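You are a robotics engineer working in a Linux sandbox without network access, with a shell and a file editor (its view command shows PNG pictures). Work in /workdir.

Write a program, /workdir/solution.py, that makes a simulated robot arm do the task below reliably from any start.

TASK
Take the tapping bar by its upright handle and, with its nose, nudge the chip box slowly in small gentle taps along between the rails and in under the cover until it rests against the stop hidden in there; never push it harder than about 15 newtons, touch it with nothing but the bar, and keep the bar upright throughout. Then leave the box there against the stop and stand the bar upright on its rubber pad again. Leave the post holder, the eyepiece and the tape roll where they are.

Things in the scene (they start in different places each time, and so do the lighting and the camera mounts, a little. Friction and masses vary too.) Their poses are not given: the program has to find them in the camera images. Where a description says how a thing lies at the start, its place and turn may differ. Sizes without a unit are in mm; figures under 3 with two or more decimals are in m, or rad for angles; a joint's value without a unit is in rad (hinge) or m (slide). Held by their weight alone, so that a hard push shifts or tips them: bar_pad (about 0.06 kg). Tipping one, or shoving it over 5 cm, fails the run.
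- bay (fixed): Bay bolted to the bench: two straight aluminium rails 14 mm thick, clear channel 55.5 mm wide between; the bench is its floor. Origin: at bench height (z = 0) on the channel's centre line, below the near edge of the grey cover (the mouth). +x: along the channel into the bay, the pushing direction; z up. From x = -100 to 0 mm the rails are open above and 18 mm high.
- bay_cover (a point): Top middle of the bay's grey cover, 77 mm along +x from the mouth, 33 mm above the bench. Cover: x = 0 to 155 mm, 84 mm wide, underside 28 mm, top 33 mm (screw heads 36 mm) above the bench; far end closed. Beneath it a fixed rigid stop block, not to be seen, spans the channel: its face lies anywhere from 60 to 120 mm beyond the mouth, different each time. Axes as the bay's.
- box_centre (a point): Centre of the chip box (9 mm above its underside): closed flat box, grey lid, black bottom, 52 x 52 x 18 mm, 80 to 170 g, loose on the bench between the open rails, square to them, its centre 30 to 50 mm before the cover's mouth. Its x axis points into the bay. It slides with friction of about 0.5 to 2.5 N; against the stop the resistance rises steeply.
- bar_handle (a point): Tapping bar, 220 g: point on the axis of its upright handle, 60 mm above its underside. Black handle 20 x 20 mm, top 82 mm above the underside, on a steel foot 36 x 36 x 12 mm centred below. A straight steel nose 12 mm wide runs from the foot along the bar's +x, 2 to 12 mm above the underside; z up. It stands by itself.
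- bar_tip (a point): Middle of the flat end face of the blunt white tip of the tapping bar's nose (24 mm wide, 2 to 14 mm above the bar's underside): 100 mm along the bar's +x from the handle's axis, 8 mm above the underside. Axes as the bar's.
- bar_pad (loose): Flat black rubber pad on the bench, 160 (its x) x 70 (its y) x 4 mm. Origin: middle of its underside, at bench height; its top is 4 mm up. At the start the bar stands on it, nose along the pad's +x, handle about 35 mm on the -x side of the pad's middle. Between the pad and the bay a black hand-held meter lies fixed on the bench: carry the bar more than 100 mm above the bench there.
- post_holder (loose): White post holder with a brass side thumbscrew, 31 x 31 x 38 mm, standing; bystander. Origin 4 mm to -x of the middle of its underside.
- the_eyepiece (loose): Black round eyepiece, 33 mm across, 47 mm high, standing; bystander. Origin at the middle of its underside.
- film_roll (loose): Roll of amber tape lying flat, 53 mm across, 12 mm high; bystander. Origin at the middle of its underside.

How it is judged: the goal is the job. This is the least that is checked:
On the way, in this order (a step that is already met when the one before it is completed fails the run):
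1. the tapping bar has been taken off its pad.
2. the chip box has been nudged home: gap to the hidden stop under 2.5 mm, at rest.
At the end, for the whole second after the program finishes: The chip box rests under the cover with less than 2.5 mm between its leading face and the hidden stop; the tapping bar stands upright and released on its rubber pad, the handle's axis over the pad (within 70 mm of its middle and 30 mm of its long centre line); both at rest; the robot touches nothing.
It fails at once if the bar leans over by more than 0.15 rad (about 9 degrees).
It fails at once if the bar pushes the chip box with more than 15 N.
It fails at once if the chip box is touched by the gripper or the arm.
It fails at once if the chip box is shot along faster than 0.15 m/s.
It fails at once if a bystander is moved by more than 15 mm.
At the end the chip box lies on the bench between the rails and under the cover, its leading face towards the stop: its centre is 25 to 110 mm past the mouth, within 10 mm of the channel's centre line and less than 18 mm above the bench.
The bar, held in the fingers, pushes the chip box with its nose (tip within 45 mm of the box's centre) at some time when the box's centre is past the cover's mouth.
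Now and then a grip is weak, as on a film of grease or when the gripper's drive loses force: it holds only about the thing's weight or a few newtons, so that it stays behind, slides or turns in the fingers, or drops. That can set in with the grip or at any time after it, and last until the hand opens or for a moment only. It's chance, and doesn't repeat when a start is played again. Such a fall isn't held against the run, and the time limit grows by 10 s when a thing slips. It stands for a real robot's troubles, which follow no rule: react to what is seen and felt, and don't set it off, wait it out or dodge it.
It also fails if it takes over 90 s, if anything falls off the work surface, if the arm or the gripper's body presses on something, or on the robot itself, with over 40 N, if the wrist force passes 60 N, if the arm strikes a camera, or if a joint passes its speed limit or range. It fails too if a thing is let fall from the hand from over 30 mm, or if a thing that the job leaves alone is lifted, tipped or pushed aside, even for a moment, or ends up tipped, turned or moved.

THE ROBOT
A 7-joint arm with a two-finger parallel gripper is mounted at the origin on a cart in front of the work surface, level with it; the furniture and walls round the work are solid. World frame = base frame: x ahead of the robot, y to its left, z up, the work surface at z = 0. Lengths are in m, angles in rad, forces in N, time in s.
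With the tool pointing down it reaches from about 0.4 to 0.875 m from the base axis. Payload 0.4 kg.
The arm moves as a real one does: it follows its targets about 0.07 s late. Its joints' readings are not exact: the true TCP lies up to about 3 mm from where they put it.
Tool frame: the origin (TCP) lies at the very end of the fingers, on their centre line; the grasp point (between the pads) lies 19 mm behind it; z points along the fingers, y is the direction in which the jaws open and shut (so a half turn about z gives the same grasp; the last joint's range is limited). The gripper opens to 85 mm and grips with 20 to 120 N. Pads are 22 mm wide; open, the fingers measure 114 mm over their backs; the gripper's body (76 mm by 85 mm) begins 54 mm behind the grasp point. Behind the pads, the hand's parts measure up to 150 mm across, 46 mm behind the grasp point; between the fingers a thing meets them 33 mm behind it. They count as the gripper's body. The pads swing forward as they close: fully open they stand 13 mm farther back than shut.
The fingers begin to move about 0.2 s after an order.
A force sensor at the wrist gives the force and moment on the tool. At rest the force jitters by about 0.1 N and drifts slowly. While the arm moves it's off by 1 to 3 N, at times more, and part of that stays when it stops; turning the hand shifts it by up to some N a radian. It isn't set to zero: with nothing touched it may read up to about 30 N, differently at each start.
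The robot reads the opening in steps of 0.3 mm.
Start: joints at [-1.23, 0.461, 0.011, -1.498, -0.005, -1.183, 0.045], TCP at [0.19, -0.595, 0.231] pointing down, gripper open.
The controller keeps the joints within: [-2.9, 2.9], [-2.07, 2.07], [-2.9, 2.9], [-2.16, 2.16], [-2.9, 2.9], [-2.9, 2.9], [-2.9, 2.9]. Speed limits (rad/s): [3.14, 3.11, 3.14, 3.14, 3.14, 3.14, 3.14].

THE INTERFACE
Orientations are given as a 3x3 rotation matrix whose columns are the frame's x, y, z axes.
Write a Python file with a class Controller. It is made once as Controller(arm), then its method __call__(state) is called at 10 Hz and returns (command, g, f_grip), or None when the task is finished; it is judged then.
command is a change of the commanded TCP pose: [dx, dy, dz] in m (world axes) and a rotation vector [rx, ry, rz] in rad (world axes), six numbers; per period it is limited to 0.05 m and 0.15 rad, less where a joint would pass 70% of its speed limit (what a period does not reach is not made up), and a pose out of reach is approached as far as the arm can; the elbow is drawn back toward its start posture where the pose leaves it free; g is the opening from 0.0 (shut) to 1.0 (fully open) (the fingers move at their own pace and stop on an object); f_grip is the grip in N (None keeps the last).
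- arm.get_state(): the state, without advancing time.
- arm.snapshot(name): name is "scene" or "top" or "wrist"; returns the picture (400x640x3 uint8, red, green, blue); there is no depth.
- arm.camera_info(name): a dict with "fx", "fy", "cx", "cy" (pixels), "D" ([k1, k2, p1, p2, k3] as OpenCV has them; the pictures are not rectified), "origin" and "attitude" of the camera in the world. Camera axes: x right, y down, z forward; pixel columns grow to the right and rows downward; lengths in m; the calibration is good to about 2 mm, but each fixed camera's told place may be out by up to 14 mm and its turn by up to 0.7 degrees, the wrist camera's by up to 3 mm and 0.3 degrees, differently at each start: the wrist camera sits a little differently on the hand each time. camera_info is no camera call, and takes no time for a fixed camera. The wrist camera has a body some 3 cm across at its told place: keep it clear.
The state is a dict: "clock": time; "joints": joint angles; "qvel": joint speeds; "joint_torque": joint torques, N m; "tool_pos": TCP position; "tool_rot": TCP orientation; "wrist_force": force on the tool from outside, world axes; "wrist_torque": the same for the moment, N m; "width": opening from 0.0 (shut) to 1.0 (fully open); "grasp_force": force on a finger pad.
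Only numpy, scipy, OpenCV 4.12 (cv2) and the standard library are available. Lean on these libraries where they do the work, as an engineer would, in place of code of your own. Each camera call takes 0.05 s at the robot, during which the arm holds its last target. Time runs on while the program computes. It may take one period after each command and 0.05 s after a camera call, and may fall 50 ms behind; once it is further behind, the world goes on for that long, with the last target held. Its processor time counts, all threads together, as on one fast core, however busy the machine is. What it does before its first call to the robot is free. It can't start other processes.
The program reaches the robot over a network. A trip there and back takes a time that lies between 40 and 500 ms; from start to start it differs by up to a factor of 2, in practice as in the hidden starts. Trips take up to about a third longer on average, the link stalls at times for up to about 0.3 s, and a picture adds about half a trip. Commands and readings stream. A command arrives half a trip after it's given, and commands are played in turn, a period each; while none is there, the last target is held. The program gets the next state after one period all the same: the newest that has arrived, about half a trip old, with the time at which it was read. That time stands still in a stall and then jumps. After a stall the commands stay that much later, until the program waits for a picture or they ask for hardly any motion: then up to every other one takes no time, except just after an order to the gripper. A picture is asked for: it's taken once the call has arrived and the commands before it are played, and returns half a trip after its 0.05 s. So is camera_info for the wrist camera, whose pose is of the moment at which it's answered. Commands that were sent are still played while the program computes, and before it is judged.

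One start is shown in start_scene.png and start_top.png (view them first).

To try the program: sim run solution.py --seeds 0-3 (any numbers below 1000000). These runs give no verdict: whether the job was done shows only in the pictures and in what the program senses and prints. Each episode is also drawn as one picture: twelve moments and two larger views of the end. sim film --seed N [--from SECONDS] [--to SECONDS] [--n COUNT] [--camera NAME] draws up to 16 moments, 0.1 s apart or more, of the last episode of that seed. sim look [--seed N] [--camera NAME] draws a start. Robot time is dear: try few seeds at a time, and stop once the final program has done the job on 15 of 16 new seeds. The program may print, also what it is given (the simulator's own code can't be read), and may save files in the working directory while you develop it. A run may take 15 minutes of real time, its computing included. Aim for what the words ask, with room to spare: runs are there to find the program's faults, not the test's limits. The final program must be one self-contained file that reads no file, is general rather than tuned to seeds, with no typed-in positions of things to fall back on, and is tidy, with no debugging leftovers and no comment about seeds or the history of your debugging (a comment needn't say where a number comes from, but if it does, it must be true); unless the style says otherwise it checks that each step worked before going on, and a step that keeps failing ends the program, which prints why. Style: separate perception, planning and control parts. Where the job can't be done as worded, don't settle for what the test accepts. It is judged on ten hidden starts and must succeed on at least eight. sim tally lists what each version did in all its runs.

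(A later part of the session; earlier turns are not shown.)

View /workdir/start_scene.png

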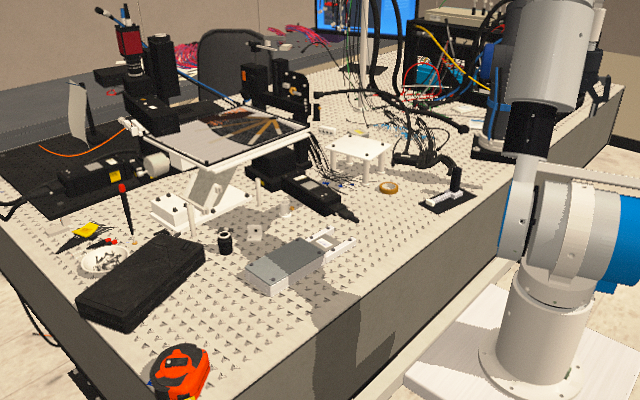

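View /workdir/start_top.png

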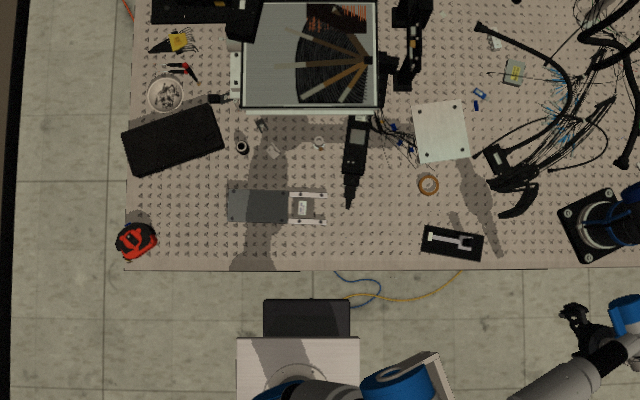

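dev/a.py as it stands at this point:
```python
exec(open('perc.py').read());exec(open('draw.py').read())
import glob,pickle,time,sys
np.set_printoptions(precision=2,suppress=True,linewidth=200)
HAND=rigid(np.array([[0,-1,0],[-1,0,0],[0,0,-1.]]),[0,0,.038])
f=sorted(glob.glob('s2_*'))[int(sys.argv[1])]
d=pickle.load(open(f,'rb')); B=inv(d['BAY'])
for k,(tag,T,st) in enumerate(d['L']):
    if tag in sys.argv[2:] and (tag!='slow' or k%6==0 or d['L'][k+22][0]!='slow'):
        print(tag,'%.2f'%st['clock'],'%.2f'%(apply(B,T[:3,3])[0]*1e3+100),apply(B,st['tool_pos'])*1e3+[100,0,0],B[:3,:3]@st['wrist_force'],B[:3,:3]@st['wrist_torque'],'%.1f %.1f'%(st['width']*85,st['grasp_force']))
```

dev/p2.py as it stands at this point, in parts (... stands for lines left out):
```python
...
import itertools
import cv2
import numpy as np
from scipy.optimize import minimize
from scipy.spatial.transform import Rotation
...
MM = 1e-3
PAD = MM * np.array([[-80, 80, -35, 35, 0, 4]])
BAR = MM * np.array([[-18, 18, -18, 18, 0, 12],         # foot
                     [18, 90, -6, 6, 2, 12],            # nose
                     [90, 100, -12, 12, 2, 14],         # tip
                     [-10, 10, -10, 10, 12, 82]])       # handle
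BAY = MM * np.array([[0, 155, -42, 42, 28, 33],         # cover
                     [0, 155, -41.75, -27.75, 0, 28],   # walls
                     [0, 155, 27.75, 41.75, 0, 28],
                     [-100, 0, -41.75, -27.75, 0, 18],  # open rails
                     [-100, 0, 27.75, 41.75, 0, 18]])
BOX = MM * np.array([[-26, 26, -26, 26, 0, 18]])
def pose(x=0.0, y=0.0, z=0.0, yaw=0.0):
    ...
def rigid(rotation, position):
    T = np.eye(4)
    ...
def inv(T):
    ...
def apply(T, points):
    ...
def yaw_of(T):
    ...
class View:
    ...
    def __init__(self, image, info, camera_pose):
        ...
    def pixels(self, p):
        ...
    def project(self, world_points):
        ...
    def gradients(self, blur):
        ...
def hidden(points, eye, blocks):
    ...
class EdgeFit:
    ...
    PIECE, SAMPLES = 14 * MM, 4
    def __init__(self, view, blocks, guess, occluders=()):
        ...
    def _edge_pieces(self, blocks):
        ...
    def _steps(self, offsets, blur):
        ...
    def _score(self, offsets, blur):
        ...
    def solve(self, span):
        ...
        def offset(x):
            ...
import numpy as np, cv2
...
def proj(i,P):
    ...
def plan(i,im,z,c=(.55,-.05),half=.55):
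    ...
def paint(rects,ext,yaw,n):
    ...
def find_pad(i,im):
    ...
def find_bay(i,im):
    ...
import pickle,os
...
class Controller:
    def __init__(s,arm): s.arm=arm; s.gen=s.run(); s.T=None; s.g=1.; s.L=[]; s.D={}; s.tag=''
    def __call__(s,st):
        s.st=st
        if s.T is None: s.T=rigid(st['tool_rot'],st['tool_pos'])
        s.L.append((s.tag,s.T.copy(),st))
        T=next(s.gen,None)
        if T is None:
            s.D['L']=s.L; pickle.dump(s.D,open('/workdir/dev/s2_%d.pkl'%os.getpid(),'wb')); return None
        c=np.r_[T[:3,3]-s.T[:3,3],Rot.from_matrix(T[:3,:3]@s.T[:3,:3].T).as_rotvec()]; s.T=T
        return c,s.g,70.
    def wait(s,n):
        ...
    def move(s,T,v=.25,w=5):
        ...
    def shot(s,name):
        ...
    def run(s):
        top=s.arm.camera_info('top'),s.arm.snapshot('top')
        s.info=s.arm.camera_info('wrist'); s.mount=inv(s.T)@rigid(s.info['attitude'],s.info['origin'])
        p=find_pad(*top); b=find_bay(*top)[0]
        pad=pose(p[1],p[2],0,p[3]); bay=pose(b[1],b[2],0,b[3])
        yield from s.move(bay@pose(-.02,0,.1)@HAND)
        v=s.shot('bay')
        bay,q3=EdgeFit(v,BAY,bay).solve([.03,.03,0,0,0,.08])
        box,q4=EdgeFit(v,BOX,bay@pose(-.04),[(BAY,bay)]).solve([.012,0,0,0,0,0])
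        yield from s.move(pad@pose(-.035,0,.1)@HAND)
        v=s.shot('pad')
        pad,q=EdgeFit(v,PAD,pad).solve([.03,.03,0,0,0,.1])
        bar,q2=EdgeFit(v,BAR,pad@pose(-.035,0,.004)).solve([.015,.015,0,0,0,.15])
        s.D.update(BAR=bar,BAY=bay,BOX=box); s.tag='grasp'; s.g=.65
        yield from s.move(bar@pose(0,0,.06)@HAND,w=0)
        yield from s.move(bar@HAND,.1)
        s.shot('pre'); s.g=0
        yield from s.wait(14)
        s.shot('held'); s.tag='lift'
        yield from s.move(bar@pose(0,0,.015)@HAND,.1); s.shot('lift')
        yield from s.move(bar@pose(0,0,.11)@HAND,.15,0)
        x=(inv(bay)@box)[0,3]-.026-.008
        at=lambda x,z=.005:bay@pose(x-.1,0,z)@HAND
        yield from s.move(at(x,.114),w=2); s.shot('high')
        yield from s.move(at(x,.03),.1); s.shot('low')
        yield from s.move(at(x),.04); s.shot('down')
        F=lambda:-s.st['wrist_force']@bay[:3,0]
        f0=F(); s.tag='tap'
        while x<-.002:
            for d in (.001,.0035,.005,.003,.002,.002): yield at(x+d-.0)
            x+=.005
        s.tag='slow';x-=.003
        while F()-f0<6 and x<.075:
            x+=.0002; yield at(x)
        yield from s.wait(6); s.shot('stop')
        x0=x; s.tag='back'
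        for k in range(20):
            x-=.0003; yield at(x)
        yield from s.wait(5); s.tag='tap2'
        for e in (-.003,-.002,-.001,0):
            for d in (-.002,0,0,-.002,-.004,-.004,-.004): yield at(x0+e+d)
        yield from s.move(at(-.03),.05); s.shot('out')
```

```bash
cd /workdir/dev; mkdir -p old; mv s2_* old/; python3 - <<'E'
s=open('p2.py').read()
s=s.replace("return c,s.g,70.","return c,s.g,20.")
i=s.index("        while x<-.002:")
s=s[:i]+'''        s.tag='A'
        def taps(pat,stride,n,lim=99):
            nonlocal x
            for k in range(n):
                x+=stride
                for d in pat: yield at(x+d*.001)
                if F()-f0>lim: return
        yield from taps((-5.5,-2,0,-3.5,-5),.005,8)
        s.tag='B'
        yield from taps((-2,0,0,-4,-5),.002,8)
        s.tag='C'
        yield from taps((-2,-.5,0,0,-5,-5),.002,8)
        s.tag='D'
        yield from taps((-1,0,0,-6,-6),.002,8)
        s.tag='slow'
        yield from s.move(at(.040),.02,w=2)
        x=.04
        while F()-f0<9 and x<.050:
            x+=.00015; yield at(x)
        yield from s.wait(6); s.shot('stop')
        s.tag='back'
        yield from s.move(at(.035),.02)
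        s.tag='E'; x=.036
        yield from taps((-2,-.5,0,0,-5,-5,-5),.002,6,6)
        yield from s.move(at(-.03),.05); s.shot('out')
'''
open('p3.py','w').write(s)
E
cd ..; sim run dev/p3.py --seeds 4; cd dev; sed -i 's/k%6==0 or .*):$/True):/' a.py; python3 a.py 0 A B C D slow back E | awk '{print}' | cut -c1-110
```

```text
seed 4: ran (53.9 s, 0.73 s of it while the program computed)
  peaks (forces smoothed over 0.04 s; joint_speed as a share of its limit): {'wrist_N': 9.95, 'joint_speed': 0.26}
seed 4 drawn, picture: /workdir/pics/film_15_4.png
1 run
A 19.73 -65.88 [-65.82   0.36  43.51] [-1.53  4.79 -3.67] [ 0.13  0.06 -0.03] 19.8 22.4
A 19.85 -62.38 [-65.82   0.44  43.38] [-1.47  4.65 -3.78] [ 0.13  0.03 -0.02] 19.8 22.4
A 19.95 -60.38 [-65.71   0.57  43.37] [-1.98  4.69 -3.94] [ 0.13  0.11 -0.02] 19.8 22.4
A 20.05 -63.88 [-62.73   0.7   43.33] [-1.53  4.12 -3.58] [ 0.13  0.04 -0.01] 19.8 22.4
A 20.14 -65.38 [-60.79   0.79  43.28] [-0.46  4.64 -3.56] [ 0.14 -0.02 -0.01] 19.8 22.4
A 20.26 -60.88 [-62.17   0.93  43.28] [-1.14  4.58 -3.66] [ 0.13  0.05 -0.02] 19.8 22.4
A 20.35 -57.38 [-63.46   0.83  43.34] [-1.34  4.9  -3.53] [ 0.13  0.04 -0.01] 19.8 22.4
A 20.46 -55.38 [-61.83   0.21  43.56] [-1.72  4.77 -3.24] [ 0.12  0.07 -0.02] 19.8 22.4
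A 20.56 -58.88 [-58.38   0.02  43.65] [-1.77  4.69 -3.9 ] [ 0.14  0.05 -0.02] 19.8 22.4
A 20.63 -60.38 [-56.66  -0.08  43.68] [-1.2   4.97 -3.68] [ 0.13  0.05 -0.02] 19.8 22.4
A 20.75 -55.88 [-57.59  -0.06  43.72] [-1.51  4.84 -3.82] [ 0.14  0.05 -0.02] 19.8 22.4
A 20.85 -52.38 [-58.81  -0.04  43.76] [-1.35  4.9  -3.65] [ 0.14  0.02 -0.02] 19.8 22.4
A 20.94 -50.38 [-57.81  -0.1   43.77] [-2.16  5.25 -4.22] [ 0.14  0.1  -0.02] 19.8 22.4
A 21.05 -53.88 [-54.09  -0.17  43.77] [-2.1   4.8  -4.23] [ 0.13  0.15 -0.02] 19.8 22.4
A 21.16 -55.38 [-51.75  -0.18  43.74] [-1.41  5.06 -3.57] [ 0.15  0.02 -0.02] 19.8 22.4
A 21.26 -50.88 [-52.5   -0.11  43.76] [-1.17  5.19 -3.77] [ 0.14  0.05 -0.02] 19.8 22.4
A 21.35 -47.38 [-53.57  -0.07  43.79] [-1.14  4.78 -3.77] [ 0.15  0.02 -0.02] 19.8 22.4
A 21.46 -45.38 [-52.19  -0.04  43.75] [-1.59  4.54 -3.76] [ 0.14  0.08 -0.02] 19.8 22.4
A 21.56 -48.88 [-48.77  -0.22  43.78] [-1.48  5.49 -3.6 ] [ 0.14  0.13 -0.02] 19.8 22.4
A 21.66 -50.38 [-46.81  -0.23  43.77] [-1.02  4.8  -3.69] [ 0.14  0.02 -0.02] 19.8 22.4
A 21.76 -45.88 [-47.44  -0.19  43.8 ] [-1.53  5.   -3.74] [ 0.13  0.04 -0.02] 19.8 22.4
A 21.86 -42.38 [-48.52  -0.18  43.86] [-0.99  5.01 -4.01] [ 0.13  0.04 -0.02] 19.8 22.4
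A 21.95 -40.38 [-47.37  -0.13  43.9 ] [-1.82  5.37 -3.07] [ 0.14  0.08 -0.01] 19.8 22.4
A 22.06 -43.88 [-43.82  -0.26  43.89] [-1.08  4.63 -3.42] [ 0.13  0.11 -0.02] 19.8 22.4
A 22.16 -45.38 [-41.89  -0.19  43.69] [-1.35  4.64 -3.82] [ 0.13  0.02 -0.02] 19.8 22.4
A 22.26 -40.88 [-42.42  -0.16  43.7 ] [-1.07  4.42 -3.92] [ 0.13  0.04 -0.02] 19.8 22.4
A 22.35 -37.38 [-43.42  -0.15  43.74] [-1.01  4.69 -3.95] [ 0.16  0.02 -0.02] 19.8 22.4
A 22.45 -35.38 [-42.33  -0.07  43.76] [-0.97  4.73 -4.33] [ 0.14  0.07 -0.02] 19.8 22.4
A 22.55 -38.88 [-39.09  -0.13  43.93] [-1.68  4.52 -3.98] [ 0.14  0.13 -0.02] 19.8 22.4
A 22.65 -40.38 [-36.96  -0.25  43.83] [-1.08  4.83 -3.82] [ 0.14  0.05 -0.01] 19.8 22.4
A 22.74 -35.88 [-37.22  -0.17  43.72] [-1.47  5.16 -3.52] [ 0.14  0.04 -0.01] 19.8 22.4
A 22.86 -32.38 [-38.41  -0.2   43.78] [-1.41  4.94 -3.81] [ 0.14  0.03 -0.02] 19.8 22.4
A 22.95 -30.38 [-37.32  -0.1   43.79] [-1.65  4.39 -4.21] [ 0.13  0.08 -0.01] 19.8 22.4
A 23.05 -33.88 [-34.12  -0.08  43.81] [-1.61  4.86 -3.39] [ 0.13  0.11 -0.02] 19.8 22.4
A 23.14 -35.38 [-32.07  -0.18  43.71] [-1.01  4.72 -3.78] [ 0.13  0.04 -0.02] 19.8 22.4
A 23.24 -30.88 [-32.25  -0.13  43.68] [-1.35  5.03 -3.62] [ 0.15  0.05 -0.02] 19.8 22.4
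A 23.36 -27.38 [-33.36  -0.18  43.73] [-1.11  4.92 -3.66] [ 0.15  0.03 -0.01] 19.8 22.4
A 23.44 -25.38 [-32.5   -0.1   43.74] [-1.75  4.59 -3.93] [ 0.13  0.09 -0.02] 19.8 22.4
A 23.55 -28.88 [-29.11  -0.1   43.92] [-1.37  4.97 -4.28] [ 0.14  0.12 -0.02] 19.8 22.4
A 23.65 -30.38 [-27.07  -0.25  43.86] [-1.08  4.84 -3.91] [ 0.13  0.01 -0.01] 19.8 22.4
B 23.75 -25.38 [-27.28  -0.19  43.76] [-1.36  4.92 -3.76] [ 0.14  0.05 -0.01] 19.8 22.4
B 23.85 -23.38 [-28.2   -0.23  43.79] [-1.24  4.73 -3.58] [ 0.16  0.02 -0.01] 19.8 22.4
B 23.96 -23.38 [-26.87  -0.08  43.81] [-2.42  4.5  -4.2 ] [ 0.14  0.16 -0.01] 19.8 22.4
B 24.04 -27.38 [-25.22  -0.03  43.8 ] [-0.89  4.07 -3.33] [ 0.14  0.09 -0.02] 19.8 22.4
B 24.15 -28.38 [-24.72  -0.1   43.66] [-1.69  4.88 -3.84] [ 0.14  0.07 -0.02] 19.8 22.4
B 24.24 -23.38 [-25.34  -0.15  43.65] [-1.09  4.69 -4.07] [ 0.13  0.04 -0.02] 19.8 22.4
B 24.33 -21.38 [-26.78  -0.2   43.71] [-1.93  4.98 -3.87] [ 0.13  0.12 -0.02] 19.8 22.4
B 24.46 -21.38 [-25.16  -0.04  43.73] [-1.46  4.44 -4.14] [ 0.14  0.06 -0.01] 19.8 22.4
B 24.54 -25.38 [-23.45  -0.02  43.81] [-1.38  5.21 -3.82] [ 0.13  0.12 -0.02] 19.8 22.4
B 24.65 -26.38 [-22.91  -0.17  43.9 ] [-1.52  4.7  -3.74] [ 0.13  0.08 -0.02] 19.8 22.4
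B 24.75 -21.38 [-23.6   -0.22  43.88] [-1.36  4.31 -4.03] [ 0.13  0.06 -0.02] 19.8 22.4
B 24.86 -19.38 [-24.57  -0.3   43.91] [-1.63  4.86 -3.59] [ 0.13  0.05 -0.02] 19.8 22.4
B 24.96 -19.38 [-23.    -0.01  43.7 ] [-1.81  4.88 -4.23] [ 0.14  0.06 -0.02] 19.8 22.4
B 25.05 -23.38 [-21.22  -0.02  43.59] [-1.96  4.54 -4.26] [ 0.14  0.1  -0.02] 19.8 22.4
B 25.16 -24.38 [-20.78  -0.08  43.6 ] [-1.53  4.62 -3.76] [ 0.14  0.06 -0.02] 19.8 22.4
B 25.26 -19.38 [-21.71  -0.17  43.61] [-1.24  4.84 -3.98] [ 0.13  0.06 -0.02] 19.8 22.4
B 25.35 -17.38 [-22.71  -0.22  43.65] [-1.07  4.89 -3.84] [ 0.15  0.02 -0.02] 19.8 22.4
B 25.43 -17.38 [-21.67  -0.12  43.65] [-1.58  4.64 -4.08] [ 0.13  0.06 -0.02] 19.8 22.4
B 25.56 -21.38 [-19.2   -0.    43.75] [-2.07  4.62 -4.16] [ 0.14  0.12 -0.02] 19.8 22.4
B 25.65 -22.38 [-18.88  -0.11  43.81] [-1.97  4.64 -3.95] [ 0.14  0.08 -0.02] 19.8 22.4
B 25.76 -17.38 [-19.75  -0.2   43.81] [-1.69  4.81 -3.75] [ 0.12  0.06 -0.02] 19.8 22.4
B 25.84 -15.38 [-20.47  -0.24  43.81] [-1.5   4.99 -3.98] [ 0.15  0.04 -0.02] 19.8 22.4
B 25.96 -15.38 [-18.99  -0.07  43.83] [-1.85  4.28 -3.67] [ 0.14  0.05 -0.02] 19.8 22.4
B 25.98 -19.38 [-18.46  -0.03  43.84] [-2.03  5.12 -3.55] [ 0.16  0.18 -0.02] 19.8 22.4
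B 26.15 -20.38 [-16.66  -0.28  44.07] [-1.66  4.6  -3.68] [ 0.14  0.14 -0.01] 19.8 22.4
B 26.25 -15.38 [-16.78  -0.31  44.06] [-0.7   4.87 -3.91] [ 0.14 -0.01 -0.02] 19.8 22.4
B 26.36 -13.38 [-18.25  -0.44  44.07] [-1.5   5.43 -4.15] [ 0.14  0.07 -0.02] 19.8 22.4
B 26.44 -13.38 [-18.36  -0.32  43.85] [-2.25  4.96 -3.72] [ 0.13  0.1  -0.02] 19.8 22.4
B 26.55 -17.38 [-16.13   0.17  43.4 ] [-2.22  4.92 -3.7 ] [ 0.13  0.16 -0.02] 19.8 22.4
B 26.66 -18.38 [-14.9    0.12  43.45] [-1.53  4.59 -4.05] [ 0.14  0.13 -0.02] 19.8 22.4
B 26.76 -13.38 [-15.14   0.05  43.46] [-1.15  4.58 -4.19] [ 0.14  0.01 -0.01] 19.8 22.4
B 26.86 -11.38 [-16.46  -0.1   43.46] [-1.58  4.57 -3.61] [ 0.13  0.07 -0.03] 19.8 22.4
B 26.96 -11.38 [-16.19  -0.04  43.48] [-1.6   4.85 -3.58] [ 0.13  0.11 -0.02] 19.8 22.4
B 27.06 -15.38 [-13.97   0.09  43.55] [-1.07  5.03 -3.7 ] [ 0.14  0.11 -0.01] 19.8 22.4
B 27.15 -16.38 [-12.9   -0.11  43.7 ] [-1.48  5.03 -3.8 ] [ 0.13  0.14 -0.01] 19.8 22.4
B 27.25 -11.38 [-12.98  -0.15  43.71] [-0.76  4.69 -3.4 ] [ 0.14  0.01 -0.01] 19.8 22.4
B 27.36 -9.38 [-14.35  -0.31  43.7 ] [-1.41  4.61 -3.74] [ 0.13  0.06 -0.01] 19.8 22.4
B 27.46 -9.38 [-14.1   -0.25  43.71] [-1.89  5.01 -4.01] [ 0.13  0.1  -0.02] 19.8 22.4
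B 27.54 -13.38 [-12.27  -0.02  43.72] [-1.78  4.81 -3.43] [ 0.13  0.15 -0.02] 19.8 22.4
B 27.64 -14.38 [-10.92  -0.05  43.85] [-2.08  5.08 -3.97] [ 0.14  0.13 -0.01] 19.8 22.4
C 27.75 -9.38 [-10.98  -0.12  43.87] [-1.13  4.98 -3.48] [ 0.14 -0.   -0.01] 19.8 22.4
C 27.84 -7.88 [-12.22  -0.26  43.86] [-1.82  4.9  -3.39] [ 0.14  0.06 -0.02] 19.8 22.4
C 27.96 -7.38 [-12.1   -0.24  43.87] [-1.66  4.92 -3.71] [ 0.13  0.08 -0.01] 19.8 22.4
C 28.05 -7.38 [-10.34  -0.05  43.9 ] [-1.79  5.07 -4.46] [ 0.16  0.17 -0.01] 19.8 22.4
C 28.15 -12.38 [-9.15 -0.25 44.06] [-1.54  4.85 -4.22] [ 0.14  0.15 -0.02] 19.8 22.4
C 28.26 -12.38 [-8.57 -0.33 44.14] [-1.83  4.92 -3.95] [ 0.13  0.13 -0.02] 19.8 22.4
C 28.32 -7.38 [-8.58 -0.34 44.14] [-1.95  4.56 -3.84] [ 0.11  0.08 -0.03] 19.8 22.4
C 28.46 -5.88 [-10.77  -0.6   44.16] [-1.79  4.57 -3.71] [ 0.13  0.09 -0.02] 19.8 22.4
C 28.56 -5.38 [-10.26  -0.42  43.97] [-1.56  4.85 -3.52] [ 0.13  0.08 -0.02] 19.8 22.4
C 28.66 -5.38 [-8.29  0.06 43.55] [-2.21  4.9  -3.28] [ 0.13  0.16 -0.03] 19.8 22.4
C 28.76 -10.38 [-7.27  0.23 43.45] [-1.79  4.64 -4.16] [ 0.13  0.15 -0.02] 19.8 22.4
C 28.86 -10.38 [-6.77  0.09 43.57] [-1.52  4.74 -3.8 ] [ 0.14  0.12 -0.02] 19.8 22.4
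C 28.94 -5.38 [-7.04  0.02 43.58] [-0.78  4.84 -3.45] [ 0.12 -0.01 -0.02] 19.8 22.4
C 29.06 -3.88 [-8.84 -0.22 43.58] [-1.88  4.51 -3.76] [ 0.12  0.07 -0.02] 19.8 22.4
C 29.15 -3.38 [-8.36 -0.14 43.57] [-1.06  4.88 -4.05] [ 0.12  0.09 -0.02] 19.8 22.4
C 29.26 -3.38 [-6.18  0.17 43.57] [-2.36  5.02 -4.13] [ 0.12  0.13 -0.02] 19.8 22.4
C 29.34 -8.38 [-5.23  0.01 43.69] [-2.14  4.94 -3.97] [ 0.14  0.14 -0.  ] 19.8 22.4
C 29.45 -8.38 [-4.64 -0.15 43.82] [-1.83  4.65 -3.76] [ 0.14  0.14 -0.01] 19.8 22.4
C 29.55 -3.38 [-5.05 -0.22 43.82] [-1.32  4.71 -3.88] [ 0.15  0.01 -0.01] 19.8 22.4
C 29.66 -1.88 [-6.7  -0.45 43.82] [-1.68  4.59 -4.08] [ 0.13  0.09 -0.02] 19.8 22.4
C 29.75 -1.38 [-6.25 -0.39 43.82] [-2.13  4.59 -3.91] [ 0.13  0.08 -0.02] 19.8 22.4
C 29.86 -1.38 [-4.1  -0.08 43.82] [-1.99  4.63 -3.31] [ 0.13  0.13 -0.02] 19.8 22.4
C 29.96 -6.38 [-3.09  0.08 43.83] [-2.01  4.58 -3.8 ] [ 0.14  0.16 -0.03] 19.8 22.4
C 30.06 -6.38 [-2.59 -0.09 43.96] [-1.83  4.68 -3.83] [ 0.15  0.13 -0.01] 19.8 22.4
C 30.15 -1.38 [-3.01 -0.18 43.97] [-1.02  5.22 -3.62] [ 0.14 -0.   -0.02] 19.8 22.4
C 30.25 0.12 [-4.61 -0.4  43.97] [-1.42  4.8  -4.  ] [ 0.12  0.07 -0.02] 19.8 22.4
C 30.35 0.62 [-4.23 -0.34 43.97] [-1.05  4.88 -4.33] [ 0.12  0.08 -0.02] 19.8 22.4
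C 30.45 0.62 [-2.22 -0.03 43.94] [-2.01  4.28 -3.83] [ 0.12  0.14 -0.02] 19.8 22.4
C 30.56 -4.38 [-1.05 -0.07 43.72] [-2.    4.79 -3.67] [ 0.14  0.14 -0.01] 19.8 22.4
C 30.63 -4.38 [-0.67 -0.13 43.65] [-1.8   4.74 -3.65] [ 0.12  0.13 -0.02] 19.8 22.4
C 30.74 0.62 [-0.86 -0.15 43.65] [-0.51  4.85 -3.28] [ 0.14 -0.02 -0.01] 19.8 22.4
C 30.84 2.12 [-2.56 -0.41 43.65] [-1.52  4.95 -3.38] [ 0.13  0.07 -0.02] 19.8 22.4
C 30.96 2.62 [-2.07 -0.34 43.65] [-1.46  4.29 -4.1 ] [ 0.12  0.07 -0.02] 19.8 22.4
C 31.06 2.62 [-0.1  -0.02 43.65] [-1.46  4.75 -3.93] [ 0.11  0.14 -0.02] 19.8 22.4
C 31.13 -2.38 [ 0.71  0.19 43.65] [-1.57  4.29 -3.66] [ 0.11  0.13 -0.03] 19.8 22.4
C 31.26 -2.38 [ 1.37  0.05 43.78] [-2.02  4.78 -3.74] [ 0.14  0.12 -0.  ] 19.8 22.4
C 31.35 2.62 [ 0.96 -0.04 43.79] [-0.99  4.71 -3.79] [ 0.14  0.01 -0.02] 19.8 22.4
C 31.45 4.12 [-0.63 -0.28 43.79] [-1.44  5.04 -3.92] [ 0.13  0.07 -0.02] 19.8 22.4
C 31.55 4.62 [-0.27 -0.22 43.78] [-1.85  4.68 -3.78] [ 0.13  0.07 -0.02] 19.8 22.4
C 31.66 4.62 [ 1.87  0.07 43.81] [-1.76  5.84 -3.52] [ 0.15  0.17 -0.02] 19.8 22.4
C 31.76 -0.38 [ 2.95 -0.15 43.96] [-1.72  5.06 -3.85] [ 0.15  0.15 -0.01] 19.8 22.4
C 31.86 -0.38 [ 3.43 -0.3  44.06] [-1.86  4.77 -3.91] [ 0.14  0.13 -0.01] 19.8 22.4
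C 31.93 4.62 [ 3.29 -0.34 44.05] [-0.97  4.86 -3.78] [ 0.14 -0.01 -0.02] 19.8 22.4
C 32.06 6.12 [ 1.37 -0.63 44.06] [-1.83  4.84 -3.8 ] [ 0.13  0.08 -0.02] 19.8 22.4
C 32.15 6.62 [ 1.78 -0.54 43.98] [-1.21  4.73 -4.54] [ 0.12  0.07 -0.02] 19.8 22.4
C 32.25 6.62 [ 3.69  0.02 43.57] [-2.08  4.52 -3.82] [ 0.11  0.16 -0.03] 19.8 22.4
C 32.36 1.62 [ 4.78  0.35 43.43] [-1.85  4.47 -4.04] [ 0.13  0.16 -0.02] 19.8 22.4
C 32.43 1.62 [ 5.21  0.16 43.55] [-1.89  4.75 -3.91] [ 0.15  0.13 -0.01] 19.8 22.4
D 32.56 7.62 [ 4.69 -0.   43.58] [-1.79  5.15 -3.95] [ 0.14  0.02 -0.02] 19.8 22.4
D 32.65 8.62 [ 3.29 -0.24 43.58] [-1.57  4.94 -3.75] [ 0.13  0.06 -0.02] 19.8 22.4
D 32.75 8.62 [ 4.01 -0.12 43.57] [-1.4   4.33 -3.27] [ 0.13  0.08 -0.02] 19.8 22.4
D 32.85 2.62 [ 6.39  0.21 43.6 ] [-1.71  5.3  -3.92] [ 0.16  0.12 -0.01] 19.8 22.4
D 32.96 2.62 [ 7.1  -0.09 43.77] [-2.1   4.91 -3.59] [ 0.14  0.12 -0.01] 19.8 22.4
D 33.05 9.62 [ 6.3  -0.23 43.77] [-1.54  4.88 -3.87] [ 0.14  0.01 -0.02] 19.8 22.4
D 33.15 10.62 [ 4.07 -0.6  43.77] [-1.64  4.73 -3.81] [ 0.13  0.08 -0.01] 19.8 22.4
D 33.25 10.62 [ 5.21 -0.42 43.77] [-2.22  3.85 -3.49] [ 0.11  0.09 -0.02] 19.8 22.4
D 33.35 4.62 [ 8.31  0.12 43.78] [-1.4   4.64 -3.69] [ 0.14  0.09 -0.02] 19.8 22.4
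D 33.44 4.62 [ 9.03  0.07 43.91] [-1.86  4.81 -3.88] [ 0.15  0.12 -0.  ] 19.8 22.4
D 33.54 11.62 [ 8.48 -0.09 43.93] [-0.43  5.22 -3.78] [ 0.14  0.   -0.02] 19.8 22.4
D 33.65 12.62 [ 6.   -0.5  43.93] [-1.51  4.71 -3.71] [ 0.13  0.08 -0.02] 19.8 22.4
D 33.75 12.62 [ 7.14 -0.32 43.93] [-1.17  4.48 -3.43] [ 0.11  0.09 -0.02] 19.8 22.4
D 33.84 6.62 [10.13  0.04 44.  ] [-0.59  4.43 -4.08] [ 0.15  0.06 -0.02] 19.8 22.4
D 33.84 6.62 [10.13  0.04 44.  ] [-0.59  4.43 -4.08] [ 0.15  0.06 -0.02] 19.8 22.4
D 33.84 13.62 [10.13  0.04 44.  ] [-0.59  4.43 -4.08] [ 0.15  0.06 -0.02] 19.8 22.4
D 34.15 14.62 [ 7.97 -0.65 43.91] [-1.97  4.64 -4.17] [ 0.12  0.1  -0.02] 19.8 22.4
D 34.26 14.62 [ 9.78 -0.32 43.85] [-1.56  4.62 -3.57] [ 0.1   0.09 -0.02] 19.8 22.4
D 34.36 8.62 [12.36  0.27 43.61] [-2.02  4.77 -4.  ] [ 0.12  0.14 -0.02] 19.8 22.4
D 34.45 8.62 [12.85  0.19 43.63] [-1.91  4.81 -4.23] [ 0.15  0.12 -0.01] 19.8 22.4
D 34.54 15.62 [12.05  0.03 43.64] [-1.53  5.02 -3.62] [ 0.13  0.02 -0.02] 19.8 22.4
D 34.64 16.62 [ 9.84 -0.36 43.64] [-1.76  4.62 -3.8 ] [ 0.13  0.08 -0.02] 19.8 22.4
D 34.76 16.62 [11.61 -0.05 43.64] [-1.57  5.03 -4.51] [ 0.12  0.09 -0.02] 19.8 22.4
D 34.84 10.62 [14.21  0.18 43.71] [-1.58  5.51 -4.21] [ 0.14  0.13 -0.02] 19.8 22.4
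D 34.95 10.62 [15.14 -0.05 43.87] [-1.63  4.71 -3.77] [ 0.14  0.13 -0.01] 19.8 22.4
D 35.06 17.62 [13.8  -0.29 43.87] [-1.6   4.75 -3.75] [ 0.13  0.05 -0.02] 19.8 22.4
D 35.16 18.62 [12.06 -0.61 43.87] [-1.97  4.67 -3.74] [ 0.12  0.13 -0.02] 19.8 22.4
D 35.23 18.62 [12.89 -0.48 43.88] [-1.91  4.7  -3.92] [ 0.13  0.09 -0.01] 19.8 22.4
D 35.36 12.62 [16.75  0.14 43.91] [-1.33  4.87 -4.3 ] [ 0.13  0.11 -0.02] 19.8 22.4
D 35.46 12.62 [17.31 -0.03 43.98] [-1.6   4.58 -3.66] [ 0.13  0.06 -0.02] 19.8 22.4
D 35.55 19.62 [16.25 -0.19 43.92] [-1.16  4.98 -3.67] [ 0.15  0.02 -0.02] 19.8 22.4
D 35.66 20.62 [14.22 -0.58 43.92] [-1.99  4.53 -3.57] [ 0.11  0.12 -0.02] 19.8 22.4
D 35.74 20.62 [15.38 -0.35 43.87] [-1.56  4.29 -4.01] [ 0.1   0.09 -0.02] 19.8 22.4
D 35.86 14.62 [18.65  0.18 43.53] [-2.23  4.54 -3.71] [ 0.13  0.13 -0.02] 19.8 22.4
D 35.95 14.62 [19.13  0.14 43.55] [-1.83  4.72 -3.85] [ 0.14  0.12 -0.01] 19.8 22.4
D 36.06 21.62 [17.82 -0.11 43.54] [-1.44  4.65 -3.81] [ 0.14  0.05 -0.02] 19.8 22.4
D 36.15 22.62 [16.12 -0.44 43.55] [-1.7   4.62 -3.85] [ 0.12  0.09 -0.02] 19.8 22.4
D 36.24 22.62 [17.27 -0.24 43.55] [-1.38  4.17 -3.41] [ 0.11  0.09 -0.02] 19.8 22.4
D 36.35 16.62 [20.44  0.22 43.64] [-1.51  4.81 -3.61] [ 0.14  0.13 -0.02] 19.8 22.4
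D 36.45 16.62 [21.07  0.07 43.79] [-1.56  4.85 -3.94] [ 0.15  0.12 -0.01] 19.8 22.4
slow 36.56 16.92 [19.75 -0.2  43.79] [-1.28  4.93 -3.62] [ 0.13  0.05 -0.02] 19.8 22.4
slow 36.65 17.76 [18.05 -0.53 43.8 ] [-1.57  4.58 -3.45] [ 0.13  0.07 -0.01] 19.8 22.4
slow 36.75 19.06 [17.92 -0.56 43.8 ] [-1.41  4.83 -3.87] [ 0.14  0.05 -0.01] 19.8 22.4
slow 36.86 20.73 [17.92 -0.56 43.8 ] [-1.39  4.77 -3.92] [ 0.13  0.06 -0.02] 19.8 22.4
slow 36.95 22.69 [17.91 -0.55 43.8 ] [-1.36  4.8  -3.71] [ 0.13  0.04 -0.02] 19.8 22.4
slow 37.06 24.85 [18.09 -0.52 43.79] [-1.35  4.51 -4.41] [ 0.13  0.07 -0.02] 19.8 22.4
slow 37.15 27.15 [19.59 -0.23 43.79] [-1.33  4.41 -4.11] [ 0.13  0.07 -0.02] 19.8 22.4
slow 37.25 29.48 [22.    0.23 43.8 ] [-2.    5.02 -3.8 ] [ 0.1   0.14 -0.03] 19.8 22.4
slow 37.27 31.77 [22.42  0.31 43.81] [-1.88  5.24 -3.79] [ 0.11  0.14 -0.03] 19.8 22.4
slow 37.27 33.94 [22.42  0.31 43.81] [-1.88  5.24 -3.79] [ 0.11  0.14 -0.03] 19.8 22.4
slow 37.53 35.90 [29.26  0.04 43.9 ] [-1.59  4.65 -3.6 ] [ 0.13  0.1  -0.02] 19.8 22.4
slow 37.65 37.57 [30.17  0.06 43.77] [-2.02  4.38 -3.57] [ 0.14  0.16 -0.01] 19.8 22.4
slow 37.76 38.86 [32.54 -0.08 43.77] [-1.69  4.21 -3.78] [ 0.13  0.14 -0.02] 19.8 22.4
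slow 37.85 39.70 [34.7  -0.11 43.75] [-2.23  4.81 -3.16] [ 0.13  0.14 -0.02] 19.8 22.4
slow 37.95 40.00 [36.68 -0.11 43.75] [-1.88  4.78 -3.59] [ 0.13  0.14 -0.02] 19.8 22.4
slow 38.06 40.00 [38.2  -0.1  43.75] [-2.14  4.79 -3.7 ] [ 0.14  0.14 -0.01] 19.8 22.4
slow 38.15 40.00 [39.09 -0.11 43.75] [-2.04  4.93 -3.63] [ 0.13  0.14 -0.02] 19.8 22.4
slow 38.25 40.15 [39.58 -0.11 43.75] [-2.02  4.72 -3.72] [ 0.14  0.15 -0.01] 19.8 22.4
slow 38.36 40.30 [39.67 -0.11 43.75] [-2.    4.63 -3.8 ] [ 0.13  0.14 -0.01] 19.8 22.4
slow 38.44 40.45 [39.67 -0.09 43.75] [-1.96  4.64 -3.85] [ 0.14  0.13 -0.01] 19.8 22.4
slow 38.56 40.60 [39.69 -0.07 43.75] [-2.24  4.77 -3.74] [ 0.14  0.17 -0.01] 19.8 22.4
slow 38.65 40.75 [39.96 -0.02 43.76] [-2.35  4.58 -4.01] [ 0.11  0.15 -0.02] 19.8 22.4
slow 38.74 40.90 [40.24 -0.19 43.85] [-1.77  4.91 -3.89] [ 0.14  0.14 -0.01] 19.8 22.4
slow 38.83 41.05 [40.41 -0.25 43.89] [-2.09  4.97 -4.06] [ 0.15  0.15 -0.01] 19.8 22.4
slow 38.95 41.20 [40.58 -0.25 43.92] [-2.01  4.86 -3.94] [ 0.12  0.15 -0.02] 19.8 22.4
slow 39.06 41.35 [40.71 -0.23 43.94] [-1.97  4.69 -3.99] [ 0.13  0.15 -0.02] 19.8 22.4
slow 39.13 41.50 [40.82 -0.22 43.91] [-2.04  4.9  -3.84] [ 0.12  0.14 -0.02] 19.8 22.4
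slow 39.26 41.65 [40.95 -0.11 43.61] [-1.91  4.78 -3.73] [ 0.13  0.14 -0.02] 19.8 22.4
slow 39.36 41.80 [41.09 -0.08 43.57] [-1.97  4.79 -3.88] [ 0.12  0.14 -0.03] 19.8 22.4
slow 39.46 41.95 [41.23 -0.07 43.58] [-2.1   4.8  -3.97] [ 0.13  0.15 -0.03] 19.8 22.4
slow 39.56 42.10 [41.38 -0.04 43.6 ] [-1.92  4.69 -3.85] [ 0.13  0.15 -0.03] 19.8 22.4
slow 39.66 42.25 [41.52 -0.03 43.62] [-2.03  4.75 -3.93] [ 0.13  0.15 -0.02] 19.8 22.4
slow 39.76 42.40 [41.68 -0.04 43.65] [-1.71  4.82 -4.  ] [ 0.14  0.14 -0.02] 19.8 22.4
slow 39.86 42.55 [41.83 -0.06 43.67] [-1.78  4.83 -3.79] [ 0.13  0.15 -0.02] 19.8 22.4
slow 39.96 42.70 [41.98 -0.07 43.69] [-1.98  4.7  -3.9 ] [ 0.14  0.15 -0.02] 19.8 22.4
slow 40.06 42.85 [42.14 -0.1  43.73] [-1.95  5.08 -4.02] [ 0.14  0.15 -0.02] 19.8 22.4
slow 40.14 43.00 [42.26 -0.11 43.75] [-2.01  4.85 -4.04] [ 0.14  0.15 -0.02] 19.8 22.4
slow 40.19 43.15 [42.35 -0.12 43.76] [-2.    4.94 -4.08] [ 0.14  0.15 -0.01] 19.8 22.4
slow 40.35 43.30 [42.58 -0.14 43.8 ] [-1.94  4.82 -3.92] [ 0.14  0.15 -0.01] 19.8 22.4
slow 40.44 43.45 [42.74 -0.15 43.82] [-1.93  4.74 -3.81] [ 0.15  0.15 -0.02] 19.8 22.4
slow 40.56 43.60 [42.99 -0.18 43.86] [-1.95  4.8  -3.93] [ 0.13  0.15 -0.02] 19.8 22.4
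slow 40.66 43.75 [43.14 -0.19 43.89] [-1.9   4.77 -3.99] [ 0.14  0.15 -0.02] 19.8 22.4
slow 40.75 43.90 [43.27 -0.2  43.91] [-2.02  4.63 -4.06] [ 0.14  0.15 -0.01] 19.8 22.4
slow 40.86 44.05 [43.43 -0.21 43.93] [-2.09  4.84 -3.93] [ 0.13  0.15 -0.01] 19.8 22.4
slow 40.96 44.20 [43.58 -0.22 43.96] [-1.96  4.55 -3.88] [ 0.14  0.15 -0.01] 19.8 22.4
slow 41.05 44.35 [43.71 -0.22 43.98] [-1.84  4.73 -3.82] [ 0.14  0.15 -0.01] 19.8 22.4
slow 41.16 44.50 [43.86 -0.22 43.86] [-1.9   4.77 -3.6 ] [ 0.12  0.14 -0.01] 19.8 22.4
slow 41.26 44.65 [43.96 -0.14 43.63] [-2.18  4.52 -3.75] [ 0.12  0.14 -0.02] 19.8 22.4
slow 41.35 44.80 [44.09 -0.12 43.61] [-2.27  4.5  -3.81] [ 0.12  0.15 -0.02] 19.8 22.4
slow 41.46 44.95 [44.26 -0.1  43.62] [-2.15  4.58 -4.13] [ 0.12  0.15 -0.02] 19.8 22.4
slow 41.56 45.10 [44.39 -0.06 43.64] [-2.02  4.56 -3.96] [ 0.13  0.15 -0.02] 19.8 22.4
slow 41.65 45.25 [44.52 -0.06 43.66] [-1.79  4.71 -3.79] [ 0.13  0.15 -0.02] 19.8 22.4
slow 41.76 45.40 [44.68 -0.06 43.69] [-2.05  4.98 -3.8 ] [ 0.14  0.15 -0.02] 19.8 22.4
slow 41.82 45.55 [44.77 -0.07 43.7 ] [-1.8   4.6  -4.17] [ 0.13  0.15 -0.02] 19.8 22.4
slow 41.96 45.70 [44.98 -0.1  43.73] [-2.03  4.91 -3.77] [ 0.14  0.16 -0.01] 19.8 22.4
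slow 42.06 45.85 [45.13 -0.12 43.76] [-2.04  4.71 -3.89] [ 0.14  0.15 -0.01] 19.8 22.4
slow 42.16 46.00 [45.26 -0.14 43.78] [-2.19  4.71 -3.9 ] [ 0.14  0.15 -0.01] 19.8 22.4
slow 42.26 46.15 [45.33 -0.13 43.81] [-3.1   4.61 -3.45] [ 0.11  0.36 -0.02] 19.8 22.4
slow 42.36 46.30 [45.34 -0.14 43.83] [-3.35  4.9  -3.59] [ 0.12  0.43 -0.02] 19.8 22.4
slow 42.43 46.45 [45.35 -0.16 43.85] [-4.13  4.77 -3.14] [ 0.13  0.56 -0.01] 19.8 22.5
slow 42.55 46.60 [45.38 -0.14 43.88] [-5.25  4.58 -2.84] [ 0.1   0.77 -0.03] 19.8 22.5
slow 42.66 46.75 [45.4  -0.14 43.9 ] [-6.54  4.64 -2.29] [ 0.08  0.99 -0.03] 19.8 22.5
slow 42.75 46.90 [45.42 -0.14 43.92] [-7.39  4.4  -2.04] [ 0.07  1.17 -0.03] 19.8 22.6
slow 42.86 47.05 [45.44 -0.13 43.95] [-7.93  4.27 -1.92] [ 0.07  1.28 -0.03] 19.8 22.6
slow 42.96 47.20 [45.44 -0.13 43.97] [-8.56  4.5  -1.71] [ 0.06  1.37 -0.04] 19.8 22.6
slow 43.05 47.35 [45.46 -0.11 43.98] [-8.67  4.19 -1.67] [ 0.04  1.46 -0.05] 19.8 22.6
slow 43.16 47.50 [45.48 -0.1  43.99] [-9.45  4.23 -1.67] [ 0.04  1.58 -0.05] 19.8 22.6
slow 43.26 47.65 [45.5 -0.1 44. ] [-9.96  4.3  -1.01] [ 0.04  1.65 -0.05] 19.8 22.7
slow 43.35 47.80 [45.52 -0.05 44.  ] [-10.43   4.08  -1.55] [-0.01  1.79 -0.06] 19.8 22.7
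slow 43.45 47.95 [45.52 -0.04 44.01] [-10.76   4.12  -0.91] [-0.02  1.82 -0.07] 19.8 22.8
slow 43.56 47.95 [45.54 -0.03 44.01] [-11.3    3.94  -1.15] [-0.02  1.94 -0.08] 19.8 22.7
slow 43.65 47.95 [45.56 -0.04 44.06] [-11.6    4.17  -1.32] [-0.01  2.03 -0.07] 19.8 22.7
slow 43.74 47.95 [45.56 -0.05 44.06] [-11.5    4.14  -1.4 ] [-0.01  2.03 -0.07] 19.8 22.7
slow 43.85 47.95 [45.56 -0.05 44.07] [-11.44   4.05  -1.6 ] [-0.    2.03 -0.07] 19.8 22.7
slow 43.95 47.95 [45.57 -0.04 44.07] [-11.38   4.02  -1.42] [-0.01  2.03 -0.07] 19.8 22.7
slow 44.05 47.95 [45.57 -0.05 44.07] [-11.39   4.19  -1.52] [-0.01  2.03 -0.06] 19.8 22.7
back 44.38 47.59 [45.57 -0.04 44.06] [-11.46   4.1   -1.47] [-0.01  2.02 -0.07] 19.8 22.7
back 44.48 46.60 [45.57 -0.04 44.06] [-11.49   4.03  -1.62] [-0.01  2.02 -0.07] 19.8 22.7
back 44.58 45.15 [45.57 -0.05 44.07] [-11.27   4.14  -1.46] [-0.01  2.03 -0.07] 19.8 22.7
back 44.66 43.39 [45.57 -0.06 44.07] [-11.49   3.81  -1.46] [-0.06  2.03 -0.1 ] 19.8 22.8
back 44.78 41.47 [45.56 -0.15 44.08] [-10.11   2.78  -2.38] [-0.22  1.82 -0.2 ] 19.8 22.8
back 44.88 39.56 [45.35 -0.25 44.04] [-2.83  4.6  -4.08] [ 0.07  0.38 -0.06] 19.8 22.4
back 44.98 37.80 [44.44 -0.79 43.98] [-1.47  4.92 -4.2 ] [ 0.14  0.03 -0.02] 19.8 22.4
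back 45.08 36.35 [42.13 -1.59 43.95] [-1.34  4.64 -4.26] [ 0.1   0.04 -0.02] 19.8 22.4
back 45.17 35.36 [39.47 -1.09 43.41] [-1.12  4.69 -4.12] [ 0.13  0.06 -0.01] 19.8 22.4
back 45.27 35.00 [37.46 -0.34 42.86] [-1.35  4.9  -3.86] [ 0.14  0.07 -0.01] 19.8 22.4
back 45.38 35.00 [36.01  0.13 42.48] [-1.62  4.67 -3.42] [ 0.13  0.06 -0.01] 19.8 22.4
back 45.48 35.00 [35.51  0.34 42.33] [-1.28  4.78 -3.69] [ 0.13  0.06 -0.02] 19.8 22.4
back 45.58 35.00 [35.45  0.47 42.26] [-1.36  4.69 -3.84] [ 0.13  0.05 -0.02] 19.8 22.4
back 45.68 35.00 [35.43  0.54 42.26] [-1.61  4.81 -3.86] [ 0.14  0.06 -0.02] 19.8 22.4
back 45.77 35.00 [35.34  0.38 42.67] [-1.42  4.67 -3.88] [ 0.13  0.05 -0.02] 19.8 22.4
E 45.86 36.00 [34.98  0.1  43.23] [-1.77  4.8  -3.51] [ 0.13  0.06 -0.01] 19.8 22.4
E 45.98 37.50 [34.78 -0.08 43.61] [-1.36  4.81 -3.81] [ 0.14  0.05 -0.02] 19.8 22.4
E 46.08 38.00 [34.77 -0.1  43.62] [-1.39  4.89 -3.46] [ 0.13  0.05 -0.02] 19.8 22.4
E 46.17 38.00 [34.85 -0.07 43.62] [-1.65  4.85 -4.  ] [ 0.13  0.06 -0.02] 19.8 22.4
E 46.28 33.00 [35.56  0.09 43.62] [-1.51  5.02 -3.9 ] [ 0.13  0.05 -0.02] 19.8 22.4
E 46.38 33.00 [35.87  0.17 43.62] [-1.75  4.91 -3.84] [ 0.14  0.08 -0.01] 19.8 22.4
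E 46.48 33.00 [34.84 -0.07 43.63] [-1.49  4.88 -3.63] [ 0.13  0.06 -0.01] 19.8 22.4
E 46.57 38.00 [34.15 -0.19 43.67] [-1.49  4.83 -3.87] [ 0.13  0.06 -0.02] 19.8 22.4
E 46.66 39.50 [34.09 -0.3  43.85] [-1.27  4.91 -3.83] [ 0.14  0.04 -0.02] 19.8 22.4
E 46.78 40.00 [35.51  0.02 43.86] [-1.1   5.02 -3.83] [ 0.14  0.04 -0.02] 19.8 22.4
E 46.88 40.00 [36.97  0.36 43.86] [-0.99  4.69 -3.92] [ 0.14  0.05 -0.02] 19.8 22.4
E 46.98 35.00 [37.74  0.53 43.87] [-1.7   4.51 -3.78] [ 0.13  0.06 -0.02] 19.8 22.4
E 47.06 35.00 [37.92  0.57 43.87] [-1.61  4.58 -3.98] [ 0.11  0.07 -0.01] 19.8 22.4
E 47.17 35.00 [36.66  0.28 43.87] [-2.4   4.83 -3.74] [ 0.13  0.08 -0.02] 19.8 22.4
E 47.27 40.00 [36.04  0.14 43.87] [-1.6   4.68 -4.  ] [ 0.13  0.06 -0.02] 19.8 22.4
E 47.27 41.50 [36.04  0.14 43.87] [-1.6   4.68 -4.  ] [ 0.13  0.06 -0.02] 19.8 22.4
E 47.47 42.00 [36.9   0.11 44.03] [-1.51  4.59 -3.56] [ 0.14  0.03 -0.01] 19.8 22.4
E 47.58 42.00 [38.31 -0.35 44.42] [-1.45  5.29 -4.06] [ 0.13  0.07 -0.02] 19.8 22.4
E 47.68 37.00 [39.69 -0.59 44.68] [-1.69  4.64 -3.92] [ 0.13  0.05 -0.01] 19.8 22.4
E 47.77 37.00 [40.35 -0.62 44.77] [-1.63  4.54 -3.83] [ 0.13  0.05 -0.02] 19.8 22.4
E 47.87 37.00 [40.3  -0.64 44.77] [-0.36  4.72 -3.82] [ 0.14 -0.02 -0.01] 19.8 22.4
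E 47.96 42.00 [38.75 -1.   44.77] [-1.61  4.61 -3.58] [ 0.13  0.08 -0.03] 19.8 22.4
E 48.08 43.50 [38.22 -1.13 44.78] [-1.27  4.56 -3.62] [ 0.14  0.05 -0.02] 19.8 22.4
E 48.18 44.00 [38.67 -1.05 44.75] [-1.79  4.55 -3.26] [ 0.12  0.1  -0.02] 19.8 22.4
E 48.27 44.00 [40.83 -0.59 44.68] [-1.59  4.93 -4.07] [ 0.14  0.04 -0.01] 19.8 22.4
E 48.38 39.00 [42.22 -0.31 44.63] [-1.55  4.3  -3.83] [ 0.12  0.04 -0.02] 19.8 22.4
E 48.48 39.00 [42.71  0.06 44.15] [-1.31  4.25 -3.91] [ 0.13  0.06 -0.02] 19.8 22.4
E 48.58 39.00 [42.39  0.07 43.94] [-1.16  4.67 -4.12] [ 0.13  0.02 -0.02] 19.8 22.4
E 48.68 44.00 [41.02 -0.25 43.94] [-1.55  4.63 -3.86] [ 0.12  0.07 -0.02] 19.8 22.4
E 48.77 45.50 [40.73 -0.32 43.94] [-1.47  4.58 -3.83] [ 0.13  0.05 -0.02] 19.8 22.4
E 48.88 46.00 [40.93 -0.26 43.91] [-2.03  4.24 -3.61] [ 0.11  0.09 -0.02] 19.8 22.4
E 48.98 46.00 [42.64  0.37 43.46] [-1.81  4.03 -3.4 ] [ 0.14  0.06 -0.02] 19.8 22.4
E 49.08 41.00 [43.75  0.46 43.36] [-1.13  4.49 -4.07] [ 0.13  0.05 -0.01] 19.8 22.4
E 49.18 41.00 [44.56  0.11 43.55] [-1.51  4.92 -3.75] [ 0.13  0.05 -0.01] 19.8 22.4
E 49.27 41.00 [44.48  0.03 43.57] [-0.7   4.96 -3.96] [ 0.12 -0.02 -0.01] 19.8 22.4
E 49.38 46.00 [42.92 -0.33 43.57] [-1.7   4.69 -3.87] [ 0.12  0.07 -0.02] 19.8 22.4
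E 49.48 47.50 [42.59 -0.4  43.56] [-1.29  4.72 -3.76] [ 0.14  0.06 -0.02] 19.8 22.4
E 49.58 48.00 [42.67 -0.39 43.57] [-1.88  4.09 -4.15] [ 0.11  0.11 -0.02] 19.8 22.4
E 49.67 48.00 [44.44  0.05 43.57] [-1.69  4.5  -4.4 ] [ 0.13  0.05 -0.01] 19.8 22.4
E 49.78 43.00 [45.36  0.3  43.63] [-3.72  4.27 -3.7 ] [ 0.04  0.57 -0.05] 19.8 22.4
E 49.88 43.00 [45.45  0.2  43.79] [-6.17  4.33 -3.3 ] [ 0.02  1.07 -0.04] 19.8 22.4
E 49.98 43.00 [45.39  0.11 43.79] [-3.24  4.47 -3.55] [ 0.03  0.43 -0.07] 19.8 22.4
E 50.07 42.35 [44.45 -0.11 43.78] [-2.18  4.71 -3.68] [ 0.12  0.09 -0.02] 19.8 22.4
E 50.16 40.50 [44.45 -0.12 43.76] [-1.46  4.65 -4.13] [ 0.14  0.05 -0.02] 19.8 22.4
E 50.28 37.59 [43.79 -0.47 43.75] [-1.11  5.3  -3.79] [ 0.13  0.05 -0.02] 19.8 22.4
E 50.38 33.79 [42.28 -1.   43.74] [-1.25  4.84 -4.46] [ 0.13  0.04 -0.01] 19.8 22.4
E 50.48 29.23 [39.96 -1.31 43.53] [-1.53  4.49 -3.63] [ 0.11  0.04 -0.03] 19.8 22.4
E 50.58 24.07 [36.33 -0.43 42.74] [-1.21  4.47 -3.86] [ 0.14  0.05 -0.02] 19.8 22.4
E 50.68 18.47 [31.74  0.39 41.85] [-1.58  4.17 -4.08] [ 0.12  0.05 -0.02] 19.8 22.4
E 50.78 12.56 [26.9   0.63 41.82] [-1.43  4.68 -4.18] [ 0.13  0.04 -0.01] 19.8 22.4
E 50.88 6.50 [20.92  0.28 42.6 ] [-1.    4.34 -4.1 ] [ 0.12  0.05 -0.02] 19.8 22.4
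E 50.97 0.44 [15.75  0.03 43.16] [-1.29  4.69 -4.6 ] [ 0.13  0.05 -0.02] 19.8 22.4
E 51.08 -5.47 [ 8.52 -0.11 43.58] [-2.07  4.81 -3.56] [ 0.12  0.05 -0.01] 19.8 22.4
E 51.17 -11.07 [ 3.39 -0.13 43.69] [-0.55  4.22 -3.64] [ 0.13  0.05 -0.01] 19.8 22.4
E 51.28 -16.23 [-3.65 -0.15 43.75] [-0.83  5.29 -4.07] [ 0.13  0.05 -0.03] 19.8 22.4
E 51.38 -20.79 [-8.96 -0.14 43.76] [-1.01  4.95 -3.37] [ 0.13  0.06 -0.02] 19.8 22.4
E 51.47 -24.59 [-13.92  -0.15  43.77] [-0.59  4.78 -4.07] [ 0.13  0.05 -0.02] 19.8 22.4
E 51.58 -27.50 [-19.2   -0.15  43.78] [-1.45  4.37 -3.55] [ 0.12  0.05 -0.02] 19.8 22.4
E 51.68 -29.35 [-23.69  -0.15  43.78] [-0.98  4.81 -3.74] [ 0.13  0.06 -0.02] 19.8 22.4
E 51.77 -30.00 [-26.7   -0.14  43.78] [-1.36  4.6  -3.4 ] [ 0.13  0.06 -0.01] 19.8 22.4
E 51.88 -30.00 [-29.04  -0.14  43.78] [-1.16  4.45 -3.25] [ 0.13  0.05 -0.02] 19.8 22.4
E 51.97 -30.00 [-30.2   -0.14  43.78] [-1.39  4.84 -3.7 ] [ 0.13  0.06 -0.02] 19.8 22.4
E 52.08 -30.00 [-30.45  -0.15  43.78] [-1.3   4.48 -3.77] [ 0.13  0.04 -0.01] 19.8 22.4
E 52.18 -30.00 [-30.45  -0.15  43.78] [-1.18  4.56 -3.83] [ 0.12  0.04 -0.01] 19.8 22.4
E 52.28 -30.00 [-30.45  -0.15  43.78] [-1.21  4.59 -3.89] [ 0.13  0.05 -0.02] 19.8 22.4
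```

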